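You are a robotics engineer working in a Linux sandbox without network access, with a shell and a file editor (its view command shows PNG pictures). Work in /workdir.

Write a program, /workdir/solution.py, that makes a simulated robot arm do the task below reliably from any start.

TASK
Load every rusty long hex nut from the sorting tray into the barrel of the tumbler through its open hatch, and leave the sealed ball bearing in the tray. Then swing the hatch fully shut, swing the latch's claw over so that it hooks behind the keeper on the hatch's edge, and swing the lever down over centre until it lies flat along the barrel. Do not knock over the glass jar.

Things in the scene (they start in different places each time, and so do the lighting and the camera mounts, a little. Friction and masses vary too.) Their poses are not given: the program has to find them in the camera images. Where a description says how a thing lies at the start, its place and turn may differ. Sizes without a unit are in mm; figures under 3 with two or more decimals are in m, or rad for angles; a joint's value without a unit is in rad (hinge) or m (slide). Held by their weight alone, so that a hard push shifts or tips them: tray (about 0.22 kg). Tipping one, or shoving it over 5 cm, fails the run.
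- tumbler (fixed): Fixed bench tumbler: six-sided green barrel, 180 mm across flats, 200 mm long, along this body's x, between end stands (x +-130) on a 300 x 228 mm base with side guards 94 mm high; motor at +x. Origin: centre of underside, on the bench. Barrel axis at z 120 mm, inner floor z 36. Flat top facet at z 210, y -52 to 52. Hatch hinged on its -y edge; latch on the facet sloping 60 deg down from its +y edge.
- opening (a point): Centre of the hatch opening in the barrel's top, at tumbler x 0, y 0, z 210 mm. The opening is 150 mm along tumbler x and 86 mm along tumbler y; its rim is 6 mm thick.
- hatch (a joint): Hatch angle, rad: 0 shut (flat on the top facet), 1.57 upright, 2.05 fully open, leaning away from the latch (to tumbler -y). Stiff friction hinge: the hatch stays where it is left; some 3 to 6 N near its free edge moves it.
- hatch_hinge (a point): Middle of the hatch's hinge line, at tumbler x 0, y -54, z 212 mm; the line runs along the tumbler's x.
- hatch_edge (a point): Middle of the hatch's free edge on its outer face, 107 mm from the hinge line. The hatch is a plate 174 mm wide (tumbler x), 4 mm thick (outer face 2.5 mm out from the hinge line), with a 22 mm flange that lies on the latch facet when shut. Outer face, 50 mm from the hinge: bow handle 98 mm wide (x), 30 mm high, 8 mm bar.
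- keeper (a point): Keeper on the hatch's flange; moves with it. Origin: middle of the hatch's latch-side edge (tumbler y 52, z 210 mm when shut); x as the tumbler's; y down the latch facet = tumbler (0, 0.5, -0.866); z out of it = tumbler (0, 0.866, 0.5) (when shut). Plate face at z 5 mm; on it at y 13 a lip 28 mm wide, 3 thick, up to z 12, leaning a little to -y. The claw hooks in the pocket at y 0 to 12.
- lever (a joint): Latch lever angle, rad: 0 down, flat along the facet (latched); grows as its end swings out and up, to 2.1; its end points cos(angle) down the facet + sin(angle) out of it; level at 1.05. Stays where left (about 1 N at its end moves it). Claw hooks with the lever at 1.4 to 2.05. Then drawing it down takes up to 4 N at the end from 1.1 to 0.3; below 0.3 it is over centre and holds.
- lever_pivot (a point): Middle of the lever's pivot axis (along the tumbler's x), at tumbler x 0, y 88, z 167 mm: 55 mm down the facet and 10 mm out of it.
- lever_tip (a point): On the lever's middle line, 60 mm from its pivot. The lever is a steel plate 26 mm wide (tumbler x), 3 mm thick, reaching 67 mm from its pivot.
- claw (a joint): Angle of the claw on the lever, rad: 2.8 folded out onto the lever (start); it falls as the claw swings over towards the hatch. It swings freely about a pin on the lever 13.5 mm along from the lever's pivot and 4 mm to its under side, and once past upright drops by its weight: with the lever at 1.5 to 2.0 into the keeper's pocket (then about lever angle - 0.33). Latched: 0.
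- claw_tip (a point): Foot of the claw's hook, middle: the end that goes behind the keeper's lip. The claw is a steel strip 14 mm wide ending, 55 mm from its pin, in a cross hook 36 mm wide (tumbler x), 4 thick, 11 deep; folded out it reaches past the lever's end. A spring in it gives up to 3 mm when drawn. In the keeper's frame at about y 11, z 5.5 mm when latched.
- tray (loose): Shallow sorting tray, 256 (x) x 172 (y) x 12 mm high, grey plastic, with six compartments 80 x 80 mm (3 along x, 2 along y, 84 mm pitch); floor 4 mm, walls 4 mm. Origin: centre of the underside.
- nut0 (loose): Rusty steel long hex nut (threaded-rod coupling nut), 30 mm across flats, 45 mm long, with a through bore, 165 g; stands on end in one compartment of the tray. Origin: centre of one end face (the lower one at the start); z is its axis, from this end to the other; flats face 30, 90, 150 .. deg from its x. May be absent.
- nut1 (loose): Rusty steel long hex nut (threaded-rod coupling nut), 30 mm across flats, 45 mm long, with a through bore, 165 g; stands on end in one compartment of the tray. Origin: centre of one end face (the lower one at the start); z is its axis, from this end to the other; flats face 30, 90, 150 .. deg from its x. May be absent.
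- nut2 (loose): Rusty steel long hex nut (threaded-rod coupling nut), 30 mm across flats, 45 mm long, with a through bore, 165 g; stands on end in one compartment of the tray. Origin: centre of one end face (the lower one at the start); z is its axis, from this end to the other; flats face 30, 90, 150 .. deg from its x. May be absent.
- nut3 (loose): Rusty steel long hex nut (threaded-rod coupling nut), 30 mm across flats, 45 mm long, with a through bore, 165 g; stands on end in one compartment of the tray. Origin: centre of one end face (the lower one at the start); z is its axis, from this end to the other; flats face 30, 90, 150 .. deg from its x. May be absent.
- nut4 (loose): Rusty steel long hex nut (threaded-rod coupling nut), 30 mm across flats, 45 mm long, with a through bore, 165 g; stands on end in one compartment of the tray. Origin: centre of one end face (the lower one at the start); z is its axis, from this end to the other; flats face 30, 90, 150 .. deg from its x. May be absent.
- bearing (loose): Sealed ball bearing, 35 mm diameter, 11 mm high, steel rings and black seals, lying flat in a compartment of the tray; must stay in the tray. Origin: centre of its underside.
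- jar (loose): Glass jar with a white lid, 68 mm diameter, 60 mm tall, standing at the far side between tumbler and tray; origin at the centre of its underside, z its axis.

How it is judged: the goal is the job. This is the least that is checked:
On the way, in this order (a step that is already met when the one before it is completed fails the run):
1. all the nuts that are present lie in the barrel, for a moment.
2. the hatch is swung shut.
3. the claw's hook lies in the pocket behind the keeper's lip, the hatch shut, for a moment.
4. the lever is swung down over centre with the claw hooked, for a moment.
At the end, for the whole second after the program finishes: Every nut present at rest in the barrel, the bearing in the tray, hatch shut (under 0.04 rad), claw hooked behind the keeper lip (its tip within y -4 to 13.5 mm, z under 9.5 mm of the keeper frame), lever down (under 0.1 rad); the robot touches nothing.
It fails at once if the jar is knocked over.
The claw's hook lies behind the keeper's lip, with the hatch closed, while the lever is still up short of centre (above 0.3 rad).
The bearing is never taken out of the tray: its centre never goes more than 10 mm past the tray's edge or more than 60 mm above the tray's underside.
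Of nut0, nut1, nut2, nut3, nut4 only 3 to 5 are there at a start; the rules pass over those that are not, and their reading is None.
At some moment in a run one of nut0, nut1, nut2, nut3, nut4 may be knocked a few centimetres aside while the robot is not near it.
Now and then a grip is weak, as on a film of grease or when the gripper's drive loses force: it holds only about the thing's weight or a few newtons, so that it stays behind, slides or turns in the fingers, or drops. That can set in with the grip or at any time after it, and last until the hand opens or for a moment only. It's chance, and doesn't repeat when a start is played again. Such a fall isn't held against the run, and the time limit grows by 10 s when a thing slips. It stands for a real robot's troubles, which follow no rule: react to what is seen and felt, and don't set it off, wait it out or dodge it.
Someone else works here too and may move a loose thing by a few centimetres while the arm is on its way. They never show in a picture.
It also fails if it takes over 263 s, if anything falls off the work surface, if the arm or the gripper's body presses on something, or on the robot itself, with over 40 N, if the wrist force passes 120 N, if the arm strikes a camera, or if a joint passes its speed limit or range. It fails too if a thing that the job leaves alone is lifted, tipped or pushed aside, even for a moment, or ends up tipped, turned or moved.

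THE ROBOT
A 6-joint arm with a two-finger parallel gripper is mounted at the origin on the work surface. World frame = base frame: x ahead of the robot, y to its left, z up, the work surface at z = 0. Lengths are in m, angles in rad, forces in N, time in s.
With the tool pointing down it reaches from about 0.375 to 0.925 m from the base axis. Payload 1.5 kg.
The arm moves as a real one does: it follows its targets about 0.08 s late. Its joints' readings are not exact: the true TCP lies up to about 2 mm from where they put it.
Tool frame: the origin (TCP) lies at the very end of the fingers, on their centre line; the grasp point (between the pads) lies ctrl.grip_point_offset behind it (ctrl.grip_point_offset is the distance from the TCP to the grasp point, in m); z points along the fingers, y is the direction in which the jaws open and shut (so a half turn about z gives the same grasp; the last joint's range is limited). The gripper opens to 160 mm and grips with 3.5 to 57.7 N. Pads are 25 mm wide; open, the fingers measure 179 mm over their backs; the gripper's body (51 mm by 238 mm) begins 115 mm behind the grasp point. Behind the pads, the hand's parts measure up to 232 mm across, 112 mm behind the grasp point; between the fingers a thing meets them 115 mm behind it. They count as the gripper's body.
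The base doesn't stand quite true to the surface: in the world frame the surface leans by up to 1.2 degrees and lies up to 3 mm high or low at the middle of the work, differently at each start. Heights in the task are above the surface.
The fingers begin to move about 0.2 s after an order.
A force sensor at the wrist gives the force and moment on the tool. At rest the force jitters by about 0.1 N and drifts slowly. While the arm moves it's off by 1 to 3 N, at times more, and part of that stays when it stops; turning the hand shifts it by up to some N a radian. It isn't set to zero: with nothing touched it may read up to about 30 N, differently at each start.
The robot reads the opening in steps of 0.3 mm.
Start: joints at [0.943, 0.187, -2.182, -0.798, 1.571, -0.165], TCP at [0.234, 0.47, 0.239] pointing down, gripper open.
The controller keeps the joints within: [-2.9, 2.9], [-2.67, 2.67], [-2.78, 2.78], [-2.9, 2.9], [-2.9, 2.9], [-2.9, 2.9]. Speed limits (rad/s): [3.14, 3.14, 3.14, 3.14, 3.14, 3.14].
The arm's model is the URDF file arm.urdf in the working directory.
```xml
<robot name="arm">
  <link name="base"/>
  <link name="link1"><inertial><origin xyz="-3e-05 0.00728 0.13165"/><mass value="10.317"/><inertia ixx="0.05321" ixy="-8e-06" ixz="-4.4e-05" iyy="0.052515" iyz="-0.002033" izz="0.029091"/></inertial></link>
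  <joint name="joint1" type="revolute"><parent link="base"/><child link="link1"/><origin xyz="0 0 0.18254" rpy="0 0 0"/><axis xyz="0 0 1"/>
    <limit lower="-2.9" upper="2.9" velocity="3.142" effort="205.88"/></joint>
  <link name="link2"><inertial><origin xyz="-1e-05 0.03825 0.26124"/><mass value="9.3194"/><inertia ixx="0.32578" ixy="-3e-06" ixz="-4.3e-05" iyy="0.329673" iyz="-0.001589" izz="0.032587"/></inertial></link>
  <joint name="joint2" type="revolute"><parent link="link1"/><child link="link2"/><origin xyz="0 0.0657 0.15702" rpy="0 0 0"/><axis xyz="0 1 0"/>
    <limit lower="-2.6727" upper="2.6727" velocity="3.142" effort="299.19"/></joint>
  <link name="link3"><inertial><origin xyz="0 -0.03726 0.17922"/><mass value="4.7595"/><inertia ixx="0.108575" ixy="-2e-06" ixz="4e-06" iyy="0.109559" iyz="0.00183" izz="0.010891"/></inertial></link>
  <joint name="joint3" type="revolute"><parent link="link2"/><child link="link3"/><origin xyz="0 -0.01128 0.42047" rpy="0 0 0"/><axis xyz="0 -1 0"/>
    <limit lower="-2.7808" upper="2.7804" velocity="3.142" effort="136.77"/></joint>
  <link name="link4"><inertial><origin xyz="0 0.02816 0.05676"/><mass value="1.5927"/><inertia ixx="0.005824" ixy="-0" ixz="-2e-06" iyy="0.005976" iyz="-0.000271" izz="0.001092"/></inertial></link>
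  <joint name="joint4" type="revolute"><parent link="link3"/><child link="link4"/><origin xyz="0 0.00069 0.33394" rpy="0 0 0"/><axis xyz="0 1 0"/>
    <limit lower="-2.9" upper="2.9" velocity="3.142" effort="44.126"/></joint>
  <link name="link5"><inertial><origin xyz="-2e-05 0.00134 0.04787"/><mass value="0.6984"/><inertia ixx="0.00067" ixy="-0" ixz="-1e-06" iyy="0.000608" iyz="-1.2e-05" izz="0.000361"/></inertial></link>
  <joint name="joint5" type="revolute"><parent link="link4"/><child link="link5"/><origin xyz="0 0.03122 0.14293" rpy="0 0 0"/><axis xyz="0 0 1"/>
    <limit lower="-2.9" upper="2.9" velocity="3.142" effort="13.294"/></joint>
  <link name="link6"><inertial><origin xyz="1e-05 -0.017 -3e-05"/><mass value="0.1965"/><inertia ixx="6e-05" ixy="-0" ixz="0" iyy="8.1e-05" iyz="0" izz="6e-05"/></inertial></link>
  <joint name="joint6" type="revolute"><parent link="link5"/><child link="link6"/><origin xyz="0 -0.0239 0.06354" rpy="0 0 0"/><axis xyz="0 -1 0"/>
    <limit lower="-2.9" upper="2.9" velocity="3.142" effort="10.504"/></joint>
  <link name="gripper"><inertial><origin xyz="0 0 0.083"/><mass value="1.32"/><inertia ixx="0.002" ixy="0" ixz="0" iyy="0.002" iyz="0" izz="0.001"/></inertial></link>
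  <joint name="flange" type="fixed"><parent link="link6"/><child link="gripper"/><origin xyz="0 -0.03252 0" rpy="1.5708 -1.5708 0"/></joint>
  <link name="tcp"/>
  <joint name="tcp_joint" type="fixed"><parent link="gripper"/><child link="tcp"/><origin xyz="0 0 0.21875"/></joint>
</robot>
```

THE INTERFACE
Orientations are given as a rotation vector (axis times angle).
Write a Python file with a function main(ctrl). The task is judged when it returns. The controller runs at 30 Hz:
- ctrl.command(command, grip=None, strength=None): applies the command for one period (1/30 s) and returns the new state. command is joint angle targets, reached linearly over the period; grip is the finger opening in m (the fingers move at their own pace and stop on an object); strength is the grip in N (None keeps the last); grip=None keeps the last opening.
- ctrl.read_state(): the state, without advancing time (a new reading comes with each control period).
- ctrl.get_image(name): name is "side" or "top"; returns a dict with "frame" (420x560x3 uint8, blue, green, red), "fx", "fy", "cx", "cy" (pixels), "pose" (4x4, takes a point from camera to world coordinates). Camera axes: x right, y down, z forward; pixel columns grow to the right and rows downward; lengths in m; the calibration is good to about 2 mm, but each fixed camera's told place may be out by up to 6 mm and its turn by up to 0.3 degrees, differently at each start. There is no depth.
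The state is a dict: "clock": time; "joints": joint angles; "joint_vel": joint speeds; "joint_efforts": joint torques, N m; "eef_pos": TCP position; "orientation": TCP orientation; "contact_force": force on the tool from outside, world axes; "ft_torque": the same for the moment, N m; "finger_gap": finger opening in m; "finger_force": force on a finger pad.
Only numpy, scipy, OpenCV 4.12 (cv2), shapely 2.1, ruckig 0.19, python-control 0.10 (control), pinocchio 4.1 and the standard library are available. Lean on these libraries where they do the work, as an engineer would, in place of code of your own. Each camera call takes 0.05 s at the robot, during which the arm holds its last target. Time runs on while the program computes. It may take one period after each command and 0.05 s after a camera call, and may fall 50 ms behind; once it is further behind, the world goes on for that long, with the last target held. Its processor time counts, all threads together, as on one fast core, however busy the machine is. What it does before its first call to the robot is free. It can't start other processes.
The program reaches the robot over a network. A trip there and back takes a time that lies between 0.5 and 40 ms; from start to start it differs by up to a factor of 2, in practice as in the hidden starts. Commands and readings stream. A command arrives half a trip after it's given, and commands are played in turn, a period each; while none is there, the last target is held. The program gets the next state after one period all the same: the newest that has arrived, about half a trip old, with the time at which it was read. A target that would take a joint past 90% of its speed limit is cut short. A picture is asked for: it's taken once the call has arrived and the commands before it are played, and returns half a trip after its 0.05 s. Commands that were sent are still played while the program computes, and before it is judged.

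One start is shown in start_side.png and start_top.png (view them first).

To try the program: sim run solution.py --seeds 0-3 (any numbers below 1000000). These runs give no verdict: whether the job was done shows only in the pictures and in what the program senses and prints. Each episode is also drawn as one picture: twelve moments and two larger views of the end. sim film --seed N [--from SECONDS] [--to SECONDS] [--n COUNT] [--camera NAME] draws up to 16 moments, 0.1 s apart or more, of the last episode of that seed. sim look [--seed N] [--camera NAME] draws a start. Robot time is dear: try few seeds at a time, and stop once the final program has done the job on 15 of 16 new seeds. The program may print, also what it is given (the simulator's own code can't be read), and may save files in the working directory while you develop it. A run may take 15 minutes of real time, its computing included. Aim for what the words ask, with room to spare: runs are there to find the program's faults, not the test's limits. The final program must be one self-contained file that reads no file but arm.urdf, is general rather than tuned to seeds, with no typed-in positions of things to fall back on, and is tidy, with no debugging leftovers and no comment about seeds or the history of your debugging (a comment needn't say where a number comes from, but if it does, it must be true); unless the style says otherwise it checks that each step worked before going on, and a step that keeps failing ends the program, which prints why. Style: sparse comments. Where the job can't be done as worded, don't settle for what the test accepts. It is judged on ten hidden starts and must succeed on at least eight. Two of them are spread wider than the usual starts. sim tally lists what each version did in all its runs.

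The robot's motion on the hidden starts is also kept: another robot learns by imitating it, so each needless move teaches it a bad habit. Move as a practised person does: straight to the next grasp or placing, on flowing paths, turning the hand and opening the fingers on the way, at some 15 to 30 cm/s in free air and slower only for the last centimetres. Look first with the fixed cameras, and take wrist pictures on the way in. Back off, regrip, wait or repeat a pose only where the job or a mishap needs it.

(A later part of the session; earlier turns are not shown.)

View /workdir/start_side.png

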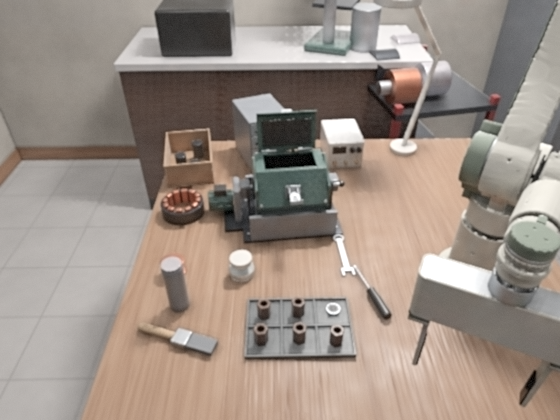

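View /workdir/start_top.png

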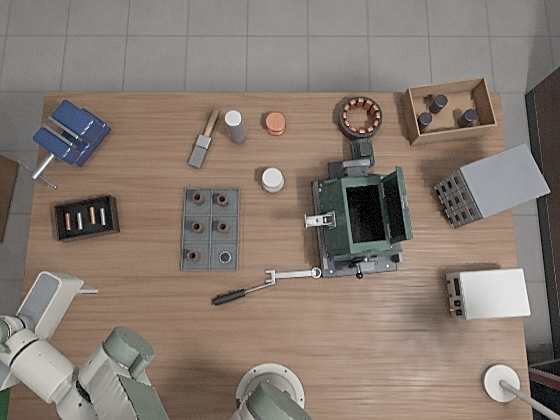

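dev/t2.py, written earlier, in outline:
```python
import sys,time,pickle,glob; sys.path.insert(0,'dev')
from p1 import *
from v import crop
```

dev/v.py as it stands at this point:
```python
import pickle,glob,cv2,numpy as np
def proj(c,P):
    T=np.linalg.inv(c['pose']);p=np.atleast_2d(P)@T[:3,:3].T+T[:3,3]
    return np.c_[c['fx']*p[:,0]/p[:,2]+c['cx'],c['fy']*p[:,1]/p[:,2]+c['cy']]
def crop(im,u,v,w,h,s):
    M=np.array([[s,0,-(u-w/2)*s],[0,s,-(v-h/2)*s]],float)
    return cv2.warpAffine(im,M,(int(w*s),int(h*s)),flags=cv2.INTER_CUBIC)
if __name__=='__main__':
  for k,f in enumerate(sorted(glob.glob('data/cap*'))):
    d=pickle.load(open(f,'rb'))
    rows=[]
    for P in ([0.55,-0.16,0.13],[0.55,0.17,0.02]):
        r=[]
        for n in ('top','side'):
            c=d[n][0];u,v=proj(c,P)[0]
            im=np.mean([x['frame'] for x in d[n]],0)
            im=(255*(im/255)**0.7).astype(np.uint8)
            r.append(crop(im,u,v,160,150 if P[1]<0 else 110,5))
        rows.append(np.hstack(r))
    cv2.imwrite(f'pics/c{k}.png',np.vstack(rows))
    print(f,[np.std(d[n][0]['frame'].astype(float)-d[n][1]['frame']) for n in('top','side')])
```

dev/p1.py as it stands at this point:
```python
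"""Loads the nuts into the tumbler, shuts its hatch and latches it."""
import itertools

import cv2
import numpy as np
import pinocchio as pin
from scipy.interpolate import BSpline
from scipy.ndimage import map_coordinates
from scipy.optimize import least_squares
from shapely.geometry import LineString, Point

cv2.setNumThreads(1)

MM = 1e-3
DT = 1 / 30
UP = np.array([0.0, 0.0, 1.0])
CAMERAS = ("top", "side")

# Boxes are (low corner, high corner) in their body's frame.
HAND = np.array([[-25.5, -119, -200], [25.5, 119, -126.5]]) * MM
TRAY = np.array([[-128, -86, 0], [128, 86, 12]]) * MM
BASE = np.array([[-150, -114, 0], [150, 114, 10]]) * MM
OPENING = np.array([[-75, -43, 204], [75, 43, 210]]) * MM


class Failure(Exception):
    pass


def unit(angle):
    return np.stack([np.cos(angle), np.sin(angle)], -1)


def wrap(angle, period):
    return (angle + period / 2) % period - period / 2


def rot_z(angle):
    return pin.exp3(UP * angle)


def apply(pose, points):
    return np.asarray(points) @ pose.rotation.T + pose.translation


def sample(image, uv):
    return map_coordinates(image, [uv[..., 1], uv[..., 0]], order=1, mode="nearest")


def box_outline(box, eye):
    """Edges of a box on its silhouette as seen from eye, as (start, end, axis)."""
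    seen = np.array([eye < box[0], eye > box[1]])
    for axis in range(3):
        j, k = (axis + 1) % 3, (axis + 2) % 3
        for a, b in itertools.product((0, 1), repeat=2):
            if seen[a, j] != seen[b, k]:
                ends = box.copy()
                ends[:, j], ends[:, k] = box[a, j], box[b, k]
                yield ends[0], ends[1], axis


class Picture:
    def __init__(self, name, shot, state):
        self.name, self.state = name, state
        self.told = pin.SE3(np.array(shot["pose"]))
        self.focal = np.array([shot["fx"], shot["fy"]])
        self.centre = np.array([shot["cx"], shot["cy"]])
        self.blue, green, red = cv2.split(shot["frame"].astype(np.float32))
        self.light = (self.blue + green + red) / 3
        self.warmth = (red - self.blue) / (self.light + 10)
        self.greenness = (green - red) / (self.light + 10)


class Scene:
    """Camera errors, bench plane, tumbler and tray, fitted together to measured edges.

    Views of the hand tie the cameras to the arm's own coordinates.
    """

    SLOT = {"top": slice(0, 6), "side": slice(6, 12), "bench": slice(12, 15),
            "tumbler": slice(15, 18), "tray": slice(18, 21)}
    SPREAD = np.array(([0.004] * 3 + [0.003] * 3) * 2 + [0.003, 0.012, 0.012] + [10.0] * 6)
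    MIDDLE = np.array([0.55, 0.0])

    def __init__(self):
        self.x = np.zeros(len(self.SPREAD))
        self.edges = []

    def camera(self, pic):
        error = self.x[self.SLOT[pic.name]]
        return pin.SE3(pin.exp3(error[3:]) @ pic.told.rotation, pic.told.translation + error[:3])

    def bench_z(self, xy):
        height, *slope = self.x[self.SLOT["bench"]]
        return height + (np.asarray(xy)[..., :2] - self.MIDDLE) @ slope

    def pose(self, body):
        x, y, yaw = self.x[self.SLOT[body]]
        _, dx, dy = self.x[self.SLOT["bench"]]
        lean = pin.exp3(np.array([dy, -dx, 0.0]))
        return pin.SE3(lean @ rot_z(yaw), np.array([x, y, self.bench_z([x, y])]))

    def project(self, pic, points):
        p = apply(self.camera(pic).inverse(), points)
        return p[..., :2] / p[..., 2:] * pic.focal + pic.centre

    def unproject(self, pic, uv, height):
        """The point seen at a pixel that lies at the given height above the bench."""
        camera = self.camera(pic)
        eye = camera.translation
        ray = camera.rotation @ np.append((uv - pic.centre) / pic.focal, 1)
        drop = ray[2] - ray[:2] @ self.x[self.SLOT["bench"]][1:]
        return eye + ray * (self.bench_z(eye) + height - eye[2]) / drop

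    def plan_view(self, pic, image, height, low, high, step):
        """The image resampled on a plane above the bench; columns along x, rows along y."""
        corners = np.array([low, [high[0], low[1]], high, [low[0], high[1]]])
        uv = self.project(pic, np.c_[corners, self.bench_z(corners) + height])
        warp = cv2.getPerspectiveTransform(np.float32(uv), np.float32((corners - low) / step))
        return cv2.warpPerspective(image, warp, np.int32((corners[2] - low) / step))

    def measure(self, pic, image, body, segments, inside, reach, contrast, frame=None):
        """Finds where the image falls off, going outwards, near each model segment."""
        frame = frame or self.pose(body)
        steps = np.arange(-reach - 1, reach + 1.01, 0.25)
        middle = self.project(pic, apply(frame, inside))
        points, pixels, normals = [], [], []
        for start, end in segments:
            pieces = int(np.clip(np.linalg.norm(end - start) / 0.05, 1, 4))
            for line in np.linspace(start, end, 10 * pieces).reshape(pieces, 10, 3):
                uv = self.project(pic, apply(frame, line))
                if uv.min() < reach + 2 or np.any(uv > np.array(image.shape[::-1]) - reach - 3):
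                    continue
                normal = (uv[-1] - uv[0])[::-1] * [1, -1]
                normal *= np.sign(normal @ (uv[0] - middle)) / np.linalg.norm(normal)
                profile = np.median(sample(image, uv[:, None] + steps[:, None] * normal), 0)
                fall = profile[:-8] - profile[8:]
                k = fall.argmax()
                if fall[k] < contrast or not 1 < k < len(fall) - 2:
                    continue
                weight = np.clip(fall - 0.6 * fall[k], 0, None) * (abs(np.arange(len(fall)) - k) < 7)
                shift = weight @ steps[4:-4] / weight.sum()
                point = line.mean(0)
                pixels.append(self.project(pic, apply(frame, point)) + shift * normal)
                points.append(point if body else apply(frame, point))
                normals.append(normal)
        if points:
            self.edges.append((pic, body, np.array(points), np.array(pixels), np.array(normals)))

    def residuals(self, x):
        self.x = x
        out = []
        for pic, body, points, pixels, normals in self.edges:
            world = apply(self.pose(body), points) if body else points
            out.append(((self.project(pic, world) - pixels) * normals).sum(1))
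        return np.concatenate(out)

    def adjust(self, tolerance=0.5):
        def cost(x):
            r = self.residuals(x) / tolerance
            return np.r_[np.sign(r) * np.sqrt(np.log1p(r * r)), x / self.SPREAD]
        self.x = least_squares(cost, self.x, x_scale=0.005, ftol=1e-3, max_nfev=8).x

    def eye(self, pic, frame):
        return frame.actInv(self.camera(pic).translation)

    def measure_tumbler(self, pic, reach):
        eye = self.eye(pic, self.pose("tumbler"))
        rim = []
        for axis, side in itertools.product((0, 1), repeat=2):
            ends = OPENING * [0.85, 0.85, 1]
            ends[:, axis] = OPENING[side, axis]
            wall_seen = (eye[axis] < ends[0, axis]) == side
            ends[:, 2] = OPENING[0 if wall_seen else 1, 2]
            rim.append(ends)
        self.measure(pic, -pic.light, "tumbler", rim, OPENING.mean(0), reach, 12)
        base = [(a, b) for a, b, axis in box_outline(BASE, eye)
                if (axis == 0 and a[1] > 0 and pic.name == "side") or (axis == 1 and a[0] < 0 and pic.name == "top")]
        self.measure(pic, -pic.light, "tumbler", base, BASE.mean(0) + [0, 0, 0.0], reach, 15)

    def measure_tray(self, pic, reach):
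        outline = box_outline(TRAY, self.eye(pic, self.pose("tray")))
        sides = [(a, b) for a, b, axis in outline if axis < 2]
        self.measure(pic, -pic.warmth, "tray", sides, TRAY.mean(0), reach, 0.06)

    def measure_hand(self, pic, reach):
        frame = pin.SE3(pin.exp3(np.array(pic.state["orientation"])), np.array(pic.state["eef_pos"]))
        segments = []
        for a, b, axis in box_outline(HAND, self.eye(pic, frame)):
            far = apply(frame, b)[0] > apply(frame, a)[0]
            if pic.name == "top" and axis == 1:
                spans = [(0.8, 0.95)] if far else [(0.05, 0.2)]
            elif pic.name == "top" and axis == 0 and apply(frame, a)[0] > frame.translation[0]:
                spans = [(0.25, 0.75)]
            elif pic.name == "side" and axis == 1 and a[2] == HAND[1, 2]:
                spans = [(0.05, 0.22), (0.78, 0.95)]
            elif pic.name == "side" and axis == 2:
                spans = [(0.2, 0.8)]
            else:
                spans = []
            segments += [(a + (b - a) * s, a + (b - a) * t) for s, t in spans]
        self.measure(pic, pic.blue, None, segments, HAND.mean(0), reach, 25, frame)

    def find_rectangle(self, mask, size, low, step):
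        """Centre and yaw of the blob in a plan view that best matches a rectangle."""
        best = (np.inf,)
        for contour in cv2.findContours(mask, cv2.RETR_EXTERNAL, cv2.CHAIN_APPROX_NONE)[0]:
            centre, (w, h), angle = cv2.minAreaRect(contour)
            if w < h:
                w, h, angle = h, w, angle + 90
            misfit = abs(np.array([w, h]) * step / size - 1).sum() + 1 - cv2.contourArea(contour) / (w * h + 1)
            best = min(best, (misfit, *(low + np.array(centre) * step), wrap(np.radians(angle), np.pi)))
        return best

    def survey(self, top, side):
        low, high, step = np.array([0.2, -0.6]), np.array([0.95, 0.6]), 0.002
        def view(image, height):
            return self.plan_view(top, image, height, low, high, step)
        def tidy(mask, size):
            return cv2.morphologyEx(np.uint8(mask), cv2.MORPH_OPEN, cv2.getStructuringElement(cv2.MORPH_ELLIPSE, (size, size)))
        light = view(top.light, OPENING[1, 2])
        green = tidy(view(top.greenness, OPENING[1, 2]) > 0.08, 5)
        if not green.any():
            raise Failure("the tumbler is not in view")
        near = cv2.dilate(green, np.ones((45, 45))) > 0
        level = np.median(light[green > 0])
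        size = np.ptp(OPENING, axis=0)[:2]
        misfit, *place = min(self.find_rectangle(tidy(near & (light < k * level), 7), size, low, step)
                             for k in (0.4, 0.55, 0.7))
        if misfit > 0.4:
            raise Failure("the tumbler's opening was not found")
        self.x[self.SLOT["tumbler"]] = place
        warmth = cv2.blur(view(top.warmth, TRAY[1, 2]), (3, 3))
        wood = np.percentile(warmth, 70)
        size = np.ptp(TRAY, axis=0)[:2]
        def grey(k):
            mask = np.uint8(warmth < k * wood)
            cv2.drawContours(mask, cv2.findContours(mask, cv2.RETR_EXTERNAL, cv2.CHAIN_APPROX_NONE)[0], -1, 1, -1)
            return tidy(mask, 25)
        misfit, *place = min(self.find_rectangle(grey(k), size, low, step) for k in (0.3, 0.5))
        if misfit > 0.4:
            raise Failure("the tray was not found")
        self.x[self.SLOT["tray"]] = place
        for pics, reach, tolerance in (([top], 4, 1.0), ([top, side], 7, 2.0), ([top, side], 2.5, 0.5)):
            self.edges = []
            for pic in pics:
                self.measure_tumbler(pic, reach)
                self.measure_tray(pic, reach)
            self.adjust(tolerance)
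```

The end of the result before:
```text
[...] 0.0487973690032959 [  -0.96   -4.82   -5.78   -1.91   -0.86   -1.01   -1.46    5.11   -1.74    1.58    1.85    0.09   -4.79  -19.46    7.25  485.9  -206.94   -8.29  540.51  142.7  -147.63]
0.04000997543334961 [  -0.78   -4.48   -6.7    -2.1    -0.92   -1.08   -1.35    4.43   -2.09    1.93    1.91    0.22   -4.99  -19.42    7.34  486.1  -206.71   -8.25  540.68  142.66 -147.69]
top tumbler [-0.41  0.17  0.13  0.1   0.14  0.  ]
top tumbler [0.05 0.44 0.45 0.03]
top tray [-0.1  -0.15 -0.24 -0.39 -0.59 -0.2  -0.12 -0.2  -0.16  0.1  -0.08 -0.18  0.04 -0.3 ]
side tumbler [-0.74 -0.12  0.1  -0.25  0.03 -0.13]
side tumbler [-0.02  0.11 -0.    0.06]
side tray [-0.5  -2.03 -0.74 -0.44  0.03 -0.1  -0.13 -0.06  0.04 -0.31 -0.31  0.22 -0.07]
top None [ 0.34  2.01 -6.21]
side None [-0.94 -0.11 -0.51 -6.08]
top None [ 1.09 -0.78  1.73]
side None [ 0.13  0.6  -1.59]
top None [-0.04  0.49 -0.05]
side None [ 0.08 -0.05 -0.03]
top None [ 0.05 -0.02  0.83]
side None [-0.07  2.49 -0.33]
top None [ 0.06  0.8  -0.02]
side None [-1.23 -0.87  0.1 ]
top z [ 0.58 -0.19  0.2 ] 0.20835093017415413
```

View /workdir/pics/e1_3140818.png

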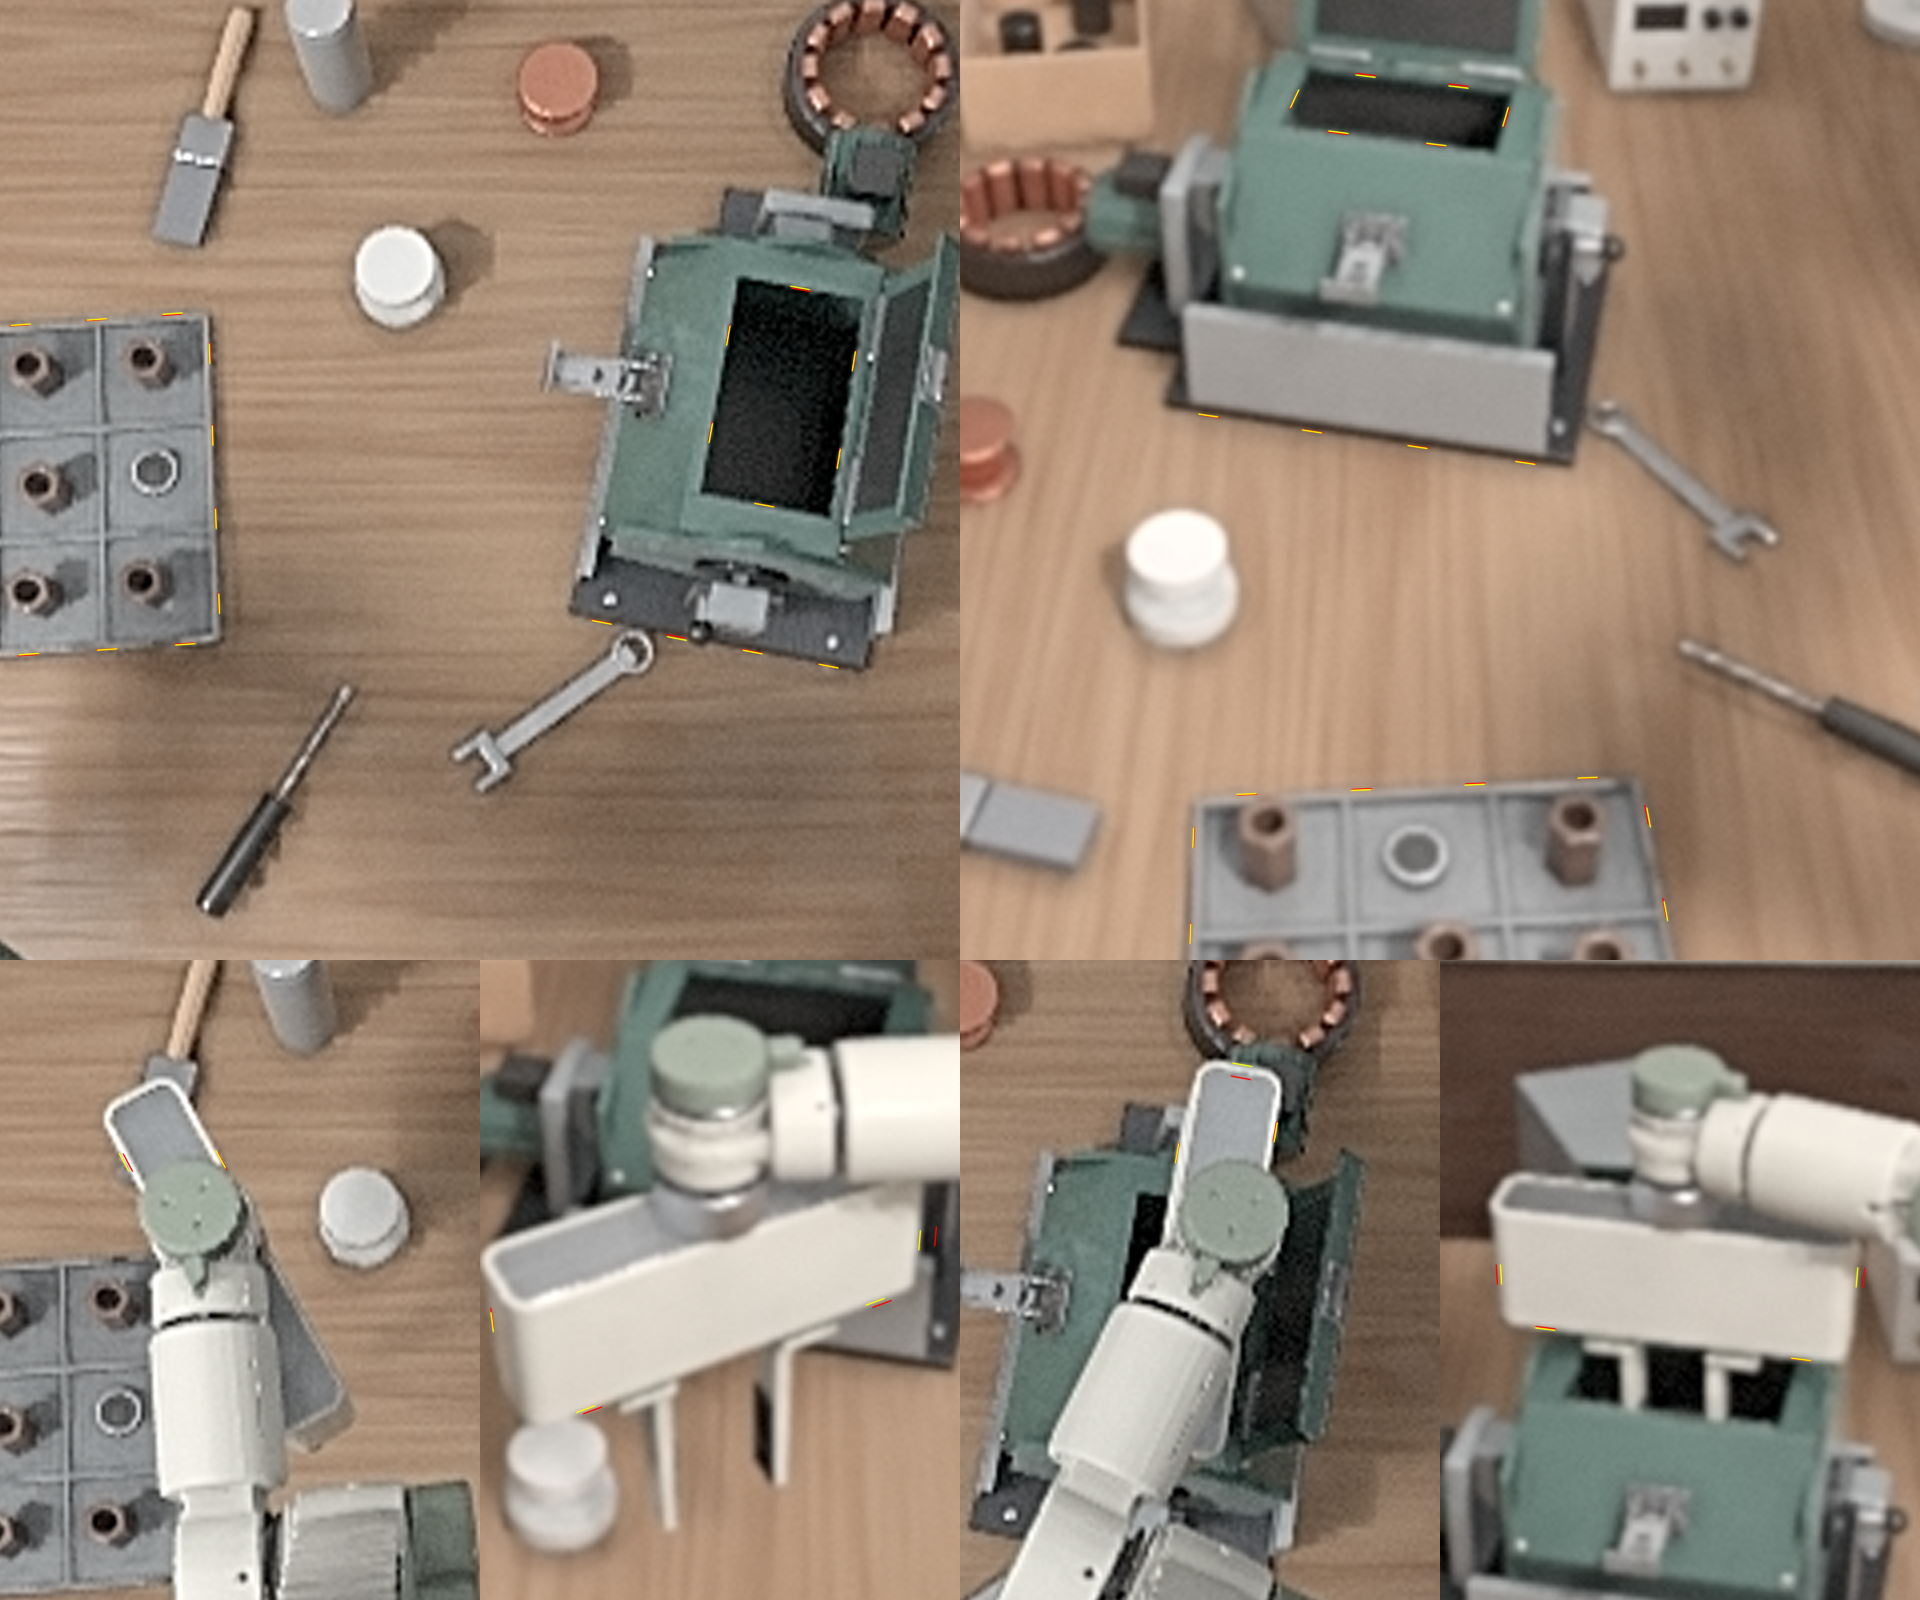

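```bash
cd /workdir; python - <<'E'
s=open('dev/p1.py').read()
a=s.index("    def measure_hand");b=s.index("    def find_rectangle")
s=s[:a]+'''    def measure_hand(self, pic, reach):
        frame = pin.SE3(pin.exp3(np.array(pic.state["orientation"])), np.array(pic.state["eef_pos"]))
        eye = self.eye(pic, frame)
        outer = 1 if frame.rotation[0, 1] > 0 else 0
        segments = []
        for a, b, axis in box_outline(HAND, eye):
            if not outer:
                a, b = b, a
            if axis == 1:
                spans = [(0.8, 0.94)] if pic.name == "top" else [(0.08, 0.25), (0.75, 0.92)]
                segments += [(a + (b - a) * s, a + (b - a) * t) for s, t in spans
                             if s > 0.5 or a[2] == HAND[1, 2]]
            elif axis == 0 and pic.name == "top" and a[1] == HAND[outer, 1]:
                segments.append((a * [0.5, 1, 1], b * [0.5, 1, 1]))
            elif axis == 2 and pic.name == "side":
                centre = a[:2] - np.sign(a[:2]) * HAND_ROUNDING
                across = (centre - eye[:2])[::-1] * [1, -1]
                across *= np.sign(across @ centre) / np.linalg.norm(across)
                segments.append([np.append(centre + across * HAND_ROUNDING, z)
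                                 for z in np.interp([0.15, 0.8], [0, 1], HAND[:, 2])])
        self.measure(pic, pic.blue, None, segments, HAND.mean(0), reach, 25, frame)

'''+s[b:]
s=s.replace("TRAY = np","HAND_ROUNDING = 12 * MM\nTRAY = np",1)
open('dev/p1.py','w').write(s)
E
cat > dev/t3.py <<'E'
import sys,time,pickle,glob; sys.path.insert(0,'dev')
import p1
from t2 import *
from scipy.optimize import minimize
D=[]
for f in sorted(glob.glob('data/e1*')):
    shots,log,b=pickle.load(open(f,'rb'))
    P=[{n:Picture(n,s[n],s['state']) for n in CAMERAS} for s in shots]
    sc=Scene();sc.survey(P[0]['top'],P[0]['side']);D.append((sc,P,list(sc.edges),shots))
def seth(h):
    p1.HAND[:]=np.array([[-h[0],-h[1],-h[2]],[h[0],h[1],-h[3]]])*MM;p1.HAND_ROUNDING=h[4]*MM
h=np.array([25.5,119,208,130,12.])
K=(1,2,3,4,5,6,7,9)
for it in range(4):
    seth(h);meas=[]
    for sc,P,e0,_ in D:
        sc.edges=list(e0)
        for k in K:
            for n in CAMERAS: sc.measure_hand(P[k][n],4)
        sc.adjust(1 if it==0 else .5);meas.append(sc.edges[len(e0):])
    # derivative of model points wrt h by finite difference of the segments
    J=[];base=[]
    def pts(sc,P):
        out=[];orig=sc.measure
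        def fake(pic,image,body,segs,inside,reach,contrast,frame):
            out.append((pic,np.array([apply(frame,(a+b)/2) for a,b in segs])))
        sc.measure=fake
        for k in K:
            for n in CAMERAS: sc.measure_hand(P[k][n],4)
        del sc.measure
        return dict(out)
    G=[]
    for (sc,P,e0,_),m in zip(D,meas):
        seth(h);b0=pts(sc,P);ds=[]
        for i in range(5):
            seth(h+np.eye(5)[i]*.01);b1=pts(sc,P);ds.append({p:(b1[p]-b0[p])/.01 for p in b0})
        g=[]
        for e in m:
            idx=[np.argmin(np.linalg.norm(b0[e[0]]-q,axis=1)) for q in e[2]]
            g.append(np.stack([d[e[0]][idx] for d in ds],-1))
        G.append(g)
    def cost(z):
        out=[z[:5]/10]
        for j,((sc,P,e0,_),m,g) in enumerate(zip(D,meas,G)):
            sc.edges=e0+[(e[0],None,e[2]+gg@z[:5],e[3],e[4]) for e,gg in zip(m,g)]
            x=z[5+21*j:26+21*j]/1000;r=sc.residuals(x)/.4
            out+=[np.sign(r)*np.sqrt(np.log1p(r*r)),x/sc.SPREAD]
        return np.concatenate(out)
    r=least_squares(cost,np.r_[np.zeros(5),*[d[0].x*1000 for d in D]]);cost(r.x);h=h+r.x[:5]
    print(h,np.sqrt(np.diag(np.linalg.inv(r.jac.T@r.jac)))[:5],r.cost)
for j,(sc,P,e0,shots) in enumerate(D):
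    print(sc.x*1000,sc.pose('tumbler').act(np.array([.088,.02,.21]))*1000)
    for p,body,pts,pix,nor in sc.edges:print(p.name,body,((pix-sc.project(p,apply(sc.pose(body),pts) if body else pts))*nor).sum(1))
    cv2.imwrite('pics/h%d.png'%j,np.vstack([np.hstack([show(sc,P[k][n],shots[k][n]['frame'],shots[k]['state']['eef_pos']+[.0,0,.16],125,130,4) for k in kk for n in CAMERAS]) for kk in((1,2),(5,9))]))
E
python dev/t3.py
```

View /workdir/pics/h1.png

```text
[ 25.29 118.49 218.81 133.22  14.86] [0.26 0.48 1.68 1.56 2.42] 51.095949886037495
[ 25.13 118.43 219.95 133.38  13.98] [0.26 0.47 1.57 1.54 2.46] 49.1438059584434
[ 25.14 118.46 219.98 133.41  14.01] [0.26 0.47 1.57 1.54 2.46] 49.236537277047816
[ 25.14 118.47 219.97 133.4   14.04] [0.25 0.47 1.57 1.54 2.46] 49.20164256640226
[  -1.69   -1.17   -5.15   -0.14    2.2     3.1     0.39    2.94    1.39   -2.04   -2.18   -0.89    1.89   -8.58   11.98  546.3  -177.43 -196.42  524.72  321.59   68.74] [ 638.31 -177.5   209.03]
top tumbler [-0.06  0.17 -0.07 -0.3  -0.12 -0.11]
top tumbler [-0.08  0.11  0.41  0.05]
top tray [ 0.05 -0.07 -0.18 -0.26 -0.05 -0.13 -0.23 -0.02  0.1  -0.04 -0.3   0.06 -0.07 -0.07]
side tumbler [-0.2  -0.13 -0.4  -0.33 -0.31 -0.44]
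side tumbler [ 0.06  0.04  0.   -0.18]
side tray [ 0.09 -0.23 -0.13  0.3   0.49  0.23  0.23  0.16]
top None [0.51 0.23]
side None [ 0.05 -0.71  0.24 -0.23 -0.31]
top None [0.13 0.26 0.28]
side None [-0.08 -0.61 -0.39  0.55  0.11]
top None [-0.03  0.33 -1.71]
side None [-0.24 -0.1   0.03  0.24  0.56]
top None [-0.07 -0.06 -0.29]
side None [-0.02  0.35 -0.17  0.15]
top None [ 0.11  0.1  -0.36]
side None [ 0.03 -0.03  0.33 -0.   -0.21]
top None [-0.06  0.01 -0.4 ]
side None [ 0.08  0.62 -0.05  0.1 ]
top None [-0.36  0.1  -0.36]
side None [ 0.26 -0.2   0.09  0.52  0.01]
top None [ 0.07  0.25 -1.04]
side None [-0.08 -0.86  0.13  0.25 -0.17]
[   2.47   -4.6    -1.64   -3.44   -1.76    0.19    0.53    2.77    2.41    1.64   -0.38    0.4    -0.16  -19.22    7.32  490.62 -208.37   -8.4   544.83  140.9  -147.89] [ 582.8  -190.64  207.85]
top tumbler [-0.42  0.22  0.13  0.07  0.17  0.07]
top tumbler [-0.03  0.39  0.42  0.03]
top tray [-0.1  -0.18 -0.3  -0.48 -0.58 -0.16 -0.05 -0.09 -0.2   0.09 -0.06 -0.12  0.07 -0.3 ]
side tumbler [-0.49 -0.39  0.11 -0.21  0.03 -0.17]
side tumbler [-0.    0.09 -0.06 -0.03]
side tray [-0.51 -2.01 -0.7  -0.45  0.   -0.16 -0.22 -0.05  0.06 -0.27 -0.3   0.21 -0.08]
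top None [0.31 0.29]
side None [-0.71 -0.64  0.05 -0.12 -3.31]
top None [0.05 0.49 0.48]
side None [-0.15 -0.08  0.21 -0.47]
top None [-0.13  0.26  0.52]
side None [ 0.33  0.46  0.08 -3.1 ]
top None [-0.06 -0.23 -0.22]
side None [-0.51 -0.35  0.08 -0.21]
top None [ 0.23 -0.09 -0.29]
side None [0.22 0.16 0.36 1.84]
top None [-0.06 -0.18 -0.36]
side None [-0.23  0.05 -0.09  0.13]
top None [-0.08 -0.02 -0.39]
side None [-0.03 -0.08  0.07 -0.12]
top None [-0.06  0.22  0.27]
side None [ 0.32 -2.96]
```

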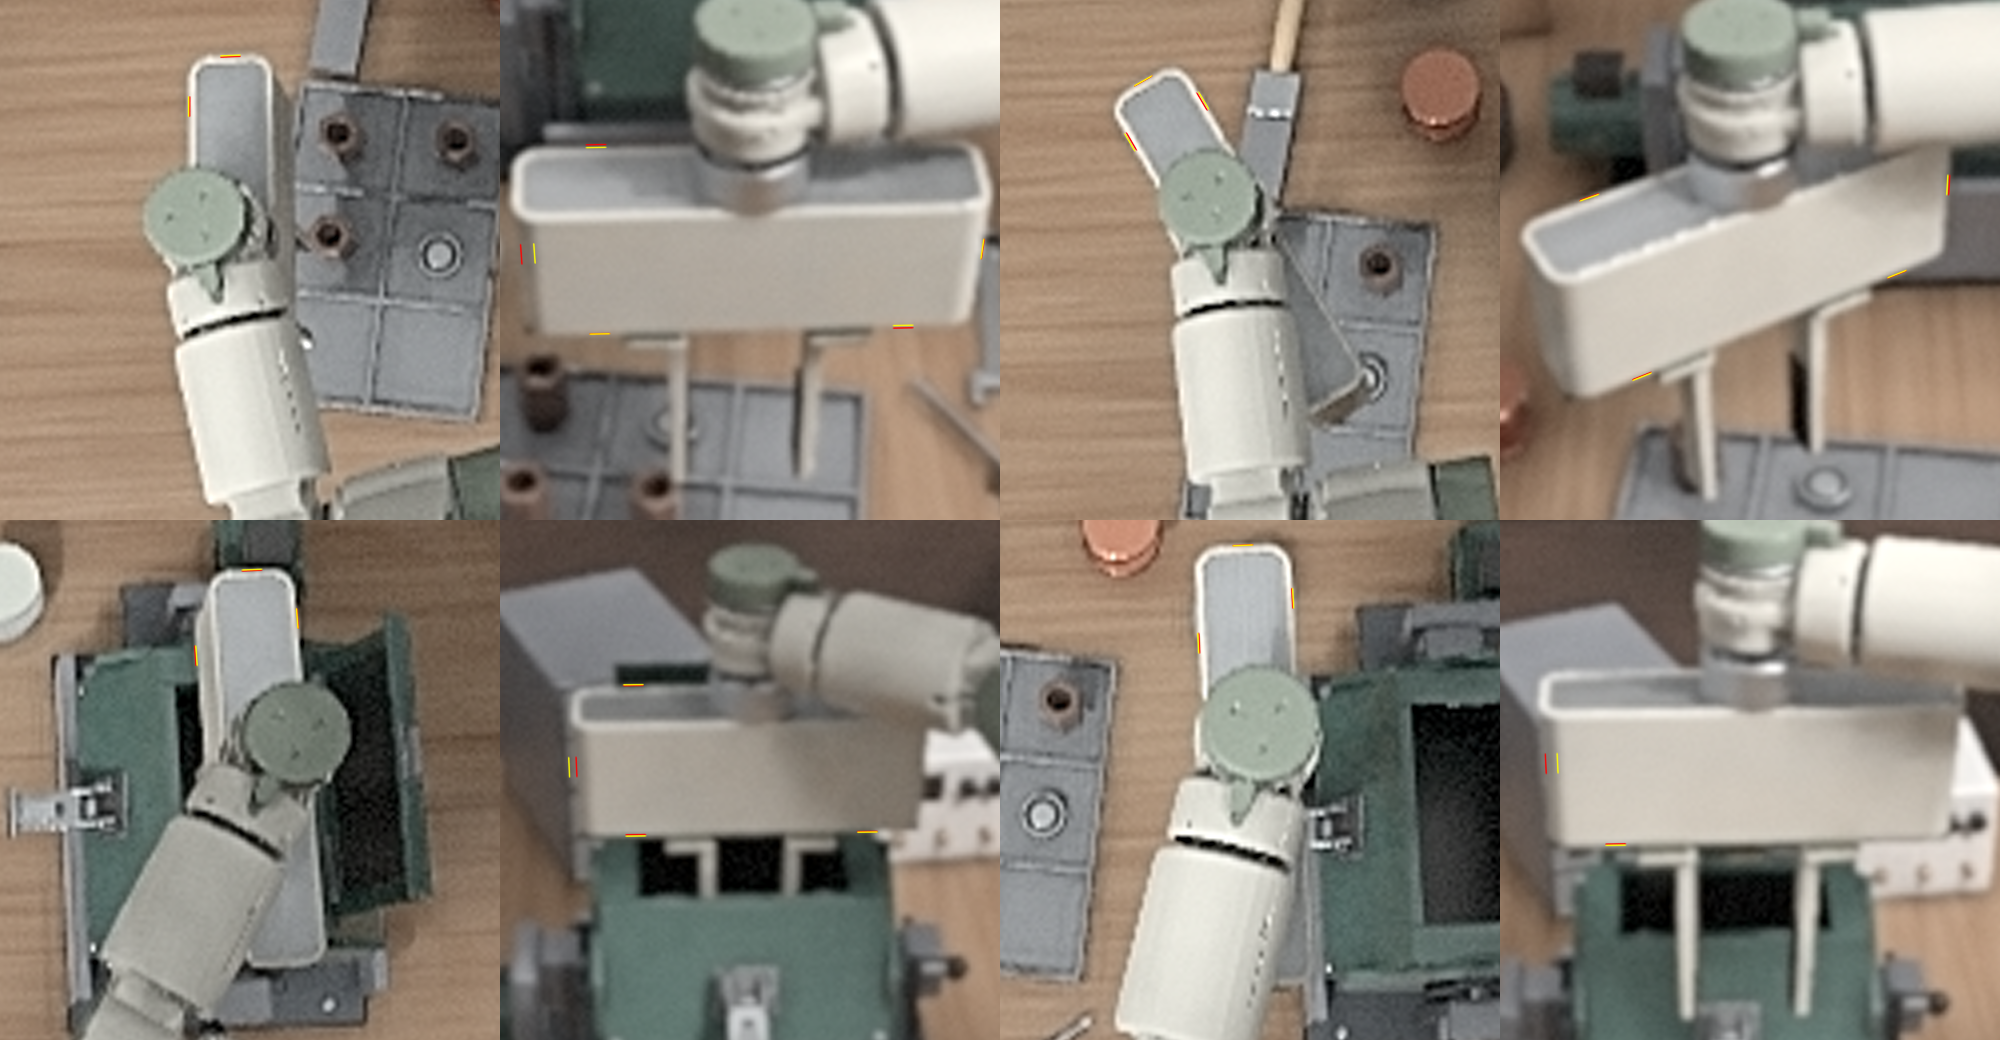

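```bash
cd /workdir; sed -i 's/^HAND = .*/HAND = np.array([[-25.2, -118.5, -219], [25.2, 118.5, -133]]) * MM/; s/^HAND_ROUNDING = 12/HAND_ROUNDING = 14/' dev/p1.py
cat > dev/p2.py <<'E'


class Nut:
    """A nut standing on end (yaw: direction of a corner) or lying on a flat (yaw: its axis)."""

    LENGTH, FLATS, CORNERS, BORE = 45 * MM, 30 * MM, 34.6 * MM, 18 * MM

    def __init__(self, xy, yaw, standing, floor):
        self.xy, self.yaw, self.standing, self.floor = np.array(xy), yaw, standing, floor
        self.height = self.LENGTH if standing else self.FLATS
        self.score = 0.0

    def pose(self, scene):
        tip = np.eye(3) if self.standing else np.array([[0, 0, 1.0], [1, 0, 0], [0, 1, 0]])
        z = scene.bench_z(self.xy) + self.floor + self.height / 2
        return pin.SE3(rot_z(self.yaw) @ tip, np.append(self.xy, z))

    def footprint(self):
        if self.standing:
            return Point(self.xy).buffer(self.CORNERS / 2)
        half = unit(self.yaw) * self.LENGTH / 2
        return LineString([self.xy - half, self.xy + half]).buffer(self.CORNERS / 2, cap_style="flat")

    def visible_edges(self, eye):
        """Short pieces (start, end) of the edges facing the eye, and the kind of each."""
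        ring = unit(np.arange(7) * np.pi / 3) * self.CORNERS / 2
        bore = unit(np.arange(11) * np.pi / 5) * self.BORE / 2
        flats = unit((np.arange(6) + 0.5) * np.pi / 3) @ eye[:2] > self.FLATS / 2
        half = self.LENGTH / 2
        edges = []
        for i in range(6):
            if flats[i] or flats[i - 1]:
                edges.append(((*ring[i], -half), (*ring[i], half), int(flats[i] != flats[i - 1]), 6))
        for z in (-half, half):
            end = eye[2] / z > 1
            edges += [((*ring[i], z), (*ring[i + 1], z), int(flats[i] != end), 3)
                      for i in range(6) if flats[i] or end]
            if end:
                edges += [((*bore[i], z), (*bore[i + 1], z), 2, 1) for i in range(10)]
        cuts = [np.array(a) + np.outer(np.arange(n + 1) / n, np.subtract(b, a)) for a, b, _, n in edges]
        return (np.vstack([c[:-1] for c in cuts]), np.vstack([c[1:] for c in cuts]),
                np.repeat([e[2] for e in edges], [e[3] for e in edges]))

    def evidence(self, scene, pic, shifts):
        """How well the picture's edges support this pose, for each shift on the bench."""
        pose = self.pose(scene)
        starts, ends, kind = self.visible_edges(scene.eye(pic, pose))
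        a, b = scene.project(pic, apply(pose, np.array([starts, ends])))
        centre = scene.project(pic, pose.translation)
        moved = scene.project(pic, pose.translation + np.c_[shifts, np.zeros(len(shifts))]) - centre
        middle, length = (a + b) / 2, np.linalg.norm(b - a, axis=1)
        normal = (b - a)[:, ::-1] * [1, -1] / (length[:, None] + 1e-9)
        inner = np.where((kind == 2)[:, None], middle[kind == 2].sum(0) / max((kind == 2).sum(), 1), centre)
        normal *= np.sign(((middle - inner) * normal).sum(1))[:, None]
        slopes = cv2.remap(pic.slopes, np.float32(middle + moved[:, None]), None, cv2.INTER_LINEAR)
        light = (slopes[..., :2] * normal).sum(2)
        warmth = (slopes[..., 2:] * normal).sum(2)
        strength = np.choose(kind, [0.5 * abs(light), np.maximum(light, -0.5 * light) + np.maximum(-2 * warmth, 0),
                                    np.maximum(light, 0)])
        return (np.sqrt(strength + 0.02) - 0.28) @ length


def fit_nut(scene, pics, nut, reach, step, turns):
    """The best pose on a grid of shifts and turns about the given one."""
    line = np.arange(-reach, reach + step / 2, step)
    shifts = np.array(list(itertools.product(line, line)))
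    best = None
    for turn in turns:
        trial = Nut(nut.xy, nut.yaw + turn, nut.standing, nut.floor)
        scores = sum(trial.evidence(scene, pic, shifts) for pic in pics)
        trial.xy, trial.score = trial.xy + shifts[scores.argmax()], scores.max()
        if best is None or trial.score > best.score:
            best = trial
    return best


def nut_near(scene, pics, xy, floor):
    fits = [fit_nut(scene, pics, Nut(xy, 0, standing, floor), 12 * MM, 2 * MM, np.radians(turns))
            for standing, turns in ((True, range(0, 60, 20)), (False, range(0, 180, 15)))]
    nut = max(fits, key=lambda n: n.score)
    nut.alt = min(f.score for f in fits)
    return fit_nut(scene, pics, nut, 2 * MM, 0.5 * MM, np.radians(range(-15, 16, 5)))


def peaks(image, threshold, radius):
    """Pixels of the separate maxima above a threshold, strongest first."""
    image = image.copy()
    while True:
        _, value, _, at = cv2.minMaxLoc(image)
        if value < threshold:
            return
        yield np.array(at)
        cv2.circle(image, at, radius, 0, -1)


def nuts_in_tray(scene, pics):
    top = pics[0]
    rim = TRAY[1] * [[1, 1, 1], [1, -1, 1], [-1, -1, 1], [-1, 1, 1]] * [0.98, 0.97, 1]
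    inside = np.zeros_like(top.light)
    cv2.fillConvexPoly(inside, np.int32(np.round(scene.project(top, apply(scene.pose("tray"), rim)))), 1)
    grey, level = np.median(top.warmth[inside > 0]), np.median(top.light[inside > 0])
    rusty = inside * ((top.warmth > grey + 0.13) & (top.light < 1.2 * level) | (top.light < 0.25 * level))
    spots = peaks(cv2.GaussianBlur(rusty, None, 3), 0.4, 9)
    return [nut_near(scene, pics, scene.unproject(top, uv, 0.025)[:2], TRAY_FLOOR) for uv in spots]
E
python - <<'E'
s=open('dev/p1.py').read()
s=s.replace("""(green - red) / (self.light + 10)
""","""(green - red) / (self.light + 10)
        self.slopes = cv2.merge([cv2.Sobel(image, cv2.CV_32F, *order, scale=1 / 8)
                                 for image in (cv2.log(self.light + 20), self.warmth) for order in ((1, 0), (0, 1))])
""").replace("BASE = np","TRAY_FLOOR = 4 * MM\nBASE = np",1)
open('dev/p1.py','w').write(s)
E
cat > dev/t4.py <<'E'
import sys,time,pickle,glob; sys.path.insert(0,'dev')
exec(open('dev/p1.py').read()+open('dev/p2.py').read())
from v import crop
np.set_printoptions(precision=2,suppress=True,linewidth=200)
def shownut(sc,pic,frame,nut,s=6,w=32):
    T=nut.pose(sc);u,v=sc.project(pic,T.translation);im0=crop((255*(frame/255)**.7).astype(np.uint8),u,v,w,w,s);im=im0.copy();o=np.array([u-w/2,v-w/2])
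    a,b,k=nut.visible_edges(sc.eye(pic,T))
    for p,q in zip(sc.project(pic,apply(T,a)),sc.project(pic,apply(T,b))):cv2.line(im,np.int32((p-o)*s*16),np.int32((q-o)*s*16),(0,255,255),1,cv2.LINE_AA,4)
    return np.hstack([im0,im])
def sheet(t,fn,n=2):
    t=t+[t[0]*0]*(-len(t)%n);cv2.imwrite(fn,np.vstack([np.hstack(t[i:i+n]) for i in range(0,len(t),n)]))
if __name__=='__main__':
  T=[]
  for f in sorted(glob.glob('data/cap*')):
    d=pickle.load(open(f,'rb'))
    for k in range(3):
        t=time.time();P=[Picture(n,d[n][k],d['state']) for n in CAMERAS];t1=time.time()-t
        if k==0:sc=Scene();sc.survey(*P)
        t=time.time();N=nuts_in_tray(sc,P);N.sort(key=lambda n:n.xy@[1,3])
        print(round(t1,3),round(time.time()-t,3),[(n.standing,*np.round(n.xy*1000).astype(int).tolist(),round(np.degrees(n.yaw)%60),round(n.score),round(n.alt)) for n in N])
    T+=[np.hstack([shownut(sc,p,d[p.name][2]['frame'],n) for p in P]) for n in N]
  sheet(T,'pics/n.png')
E
python dev/t4.py
```

View /workdir/pics/n.png

```text
Traceback (most recent call last):
  File "/workdir/dev/t4.py", line 20, in <module>
    print(round(t1,3),round(time.time()-t,3),[(n.standing,*np.round(n.xy*1000).astype(int).tolist(),round(np.degrees(n.yaw)%60),round(n.score),round(n.alt)) for n in N])
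                                                                                                                                                     ^^^^^
AttributeError: 'Nut' object has no attribute 'alt'
```

```text
The path /workdir/pics/n.png does not exist. Please provide a valid path.
```

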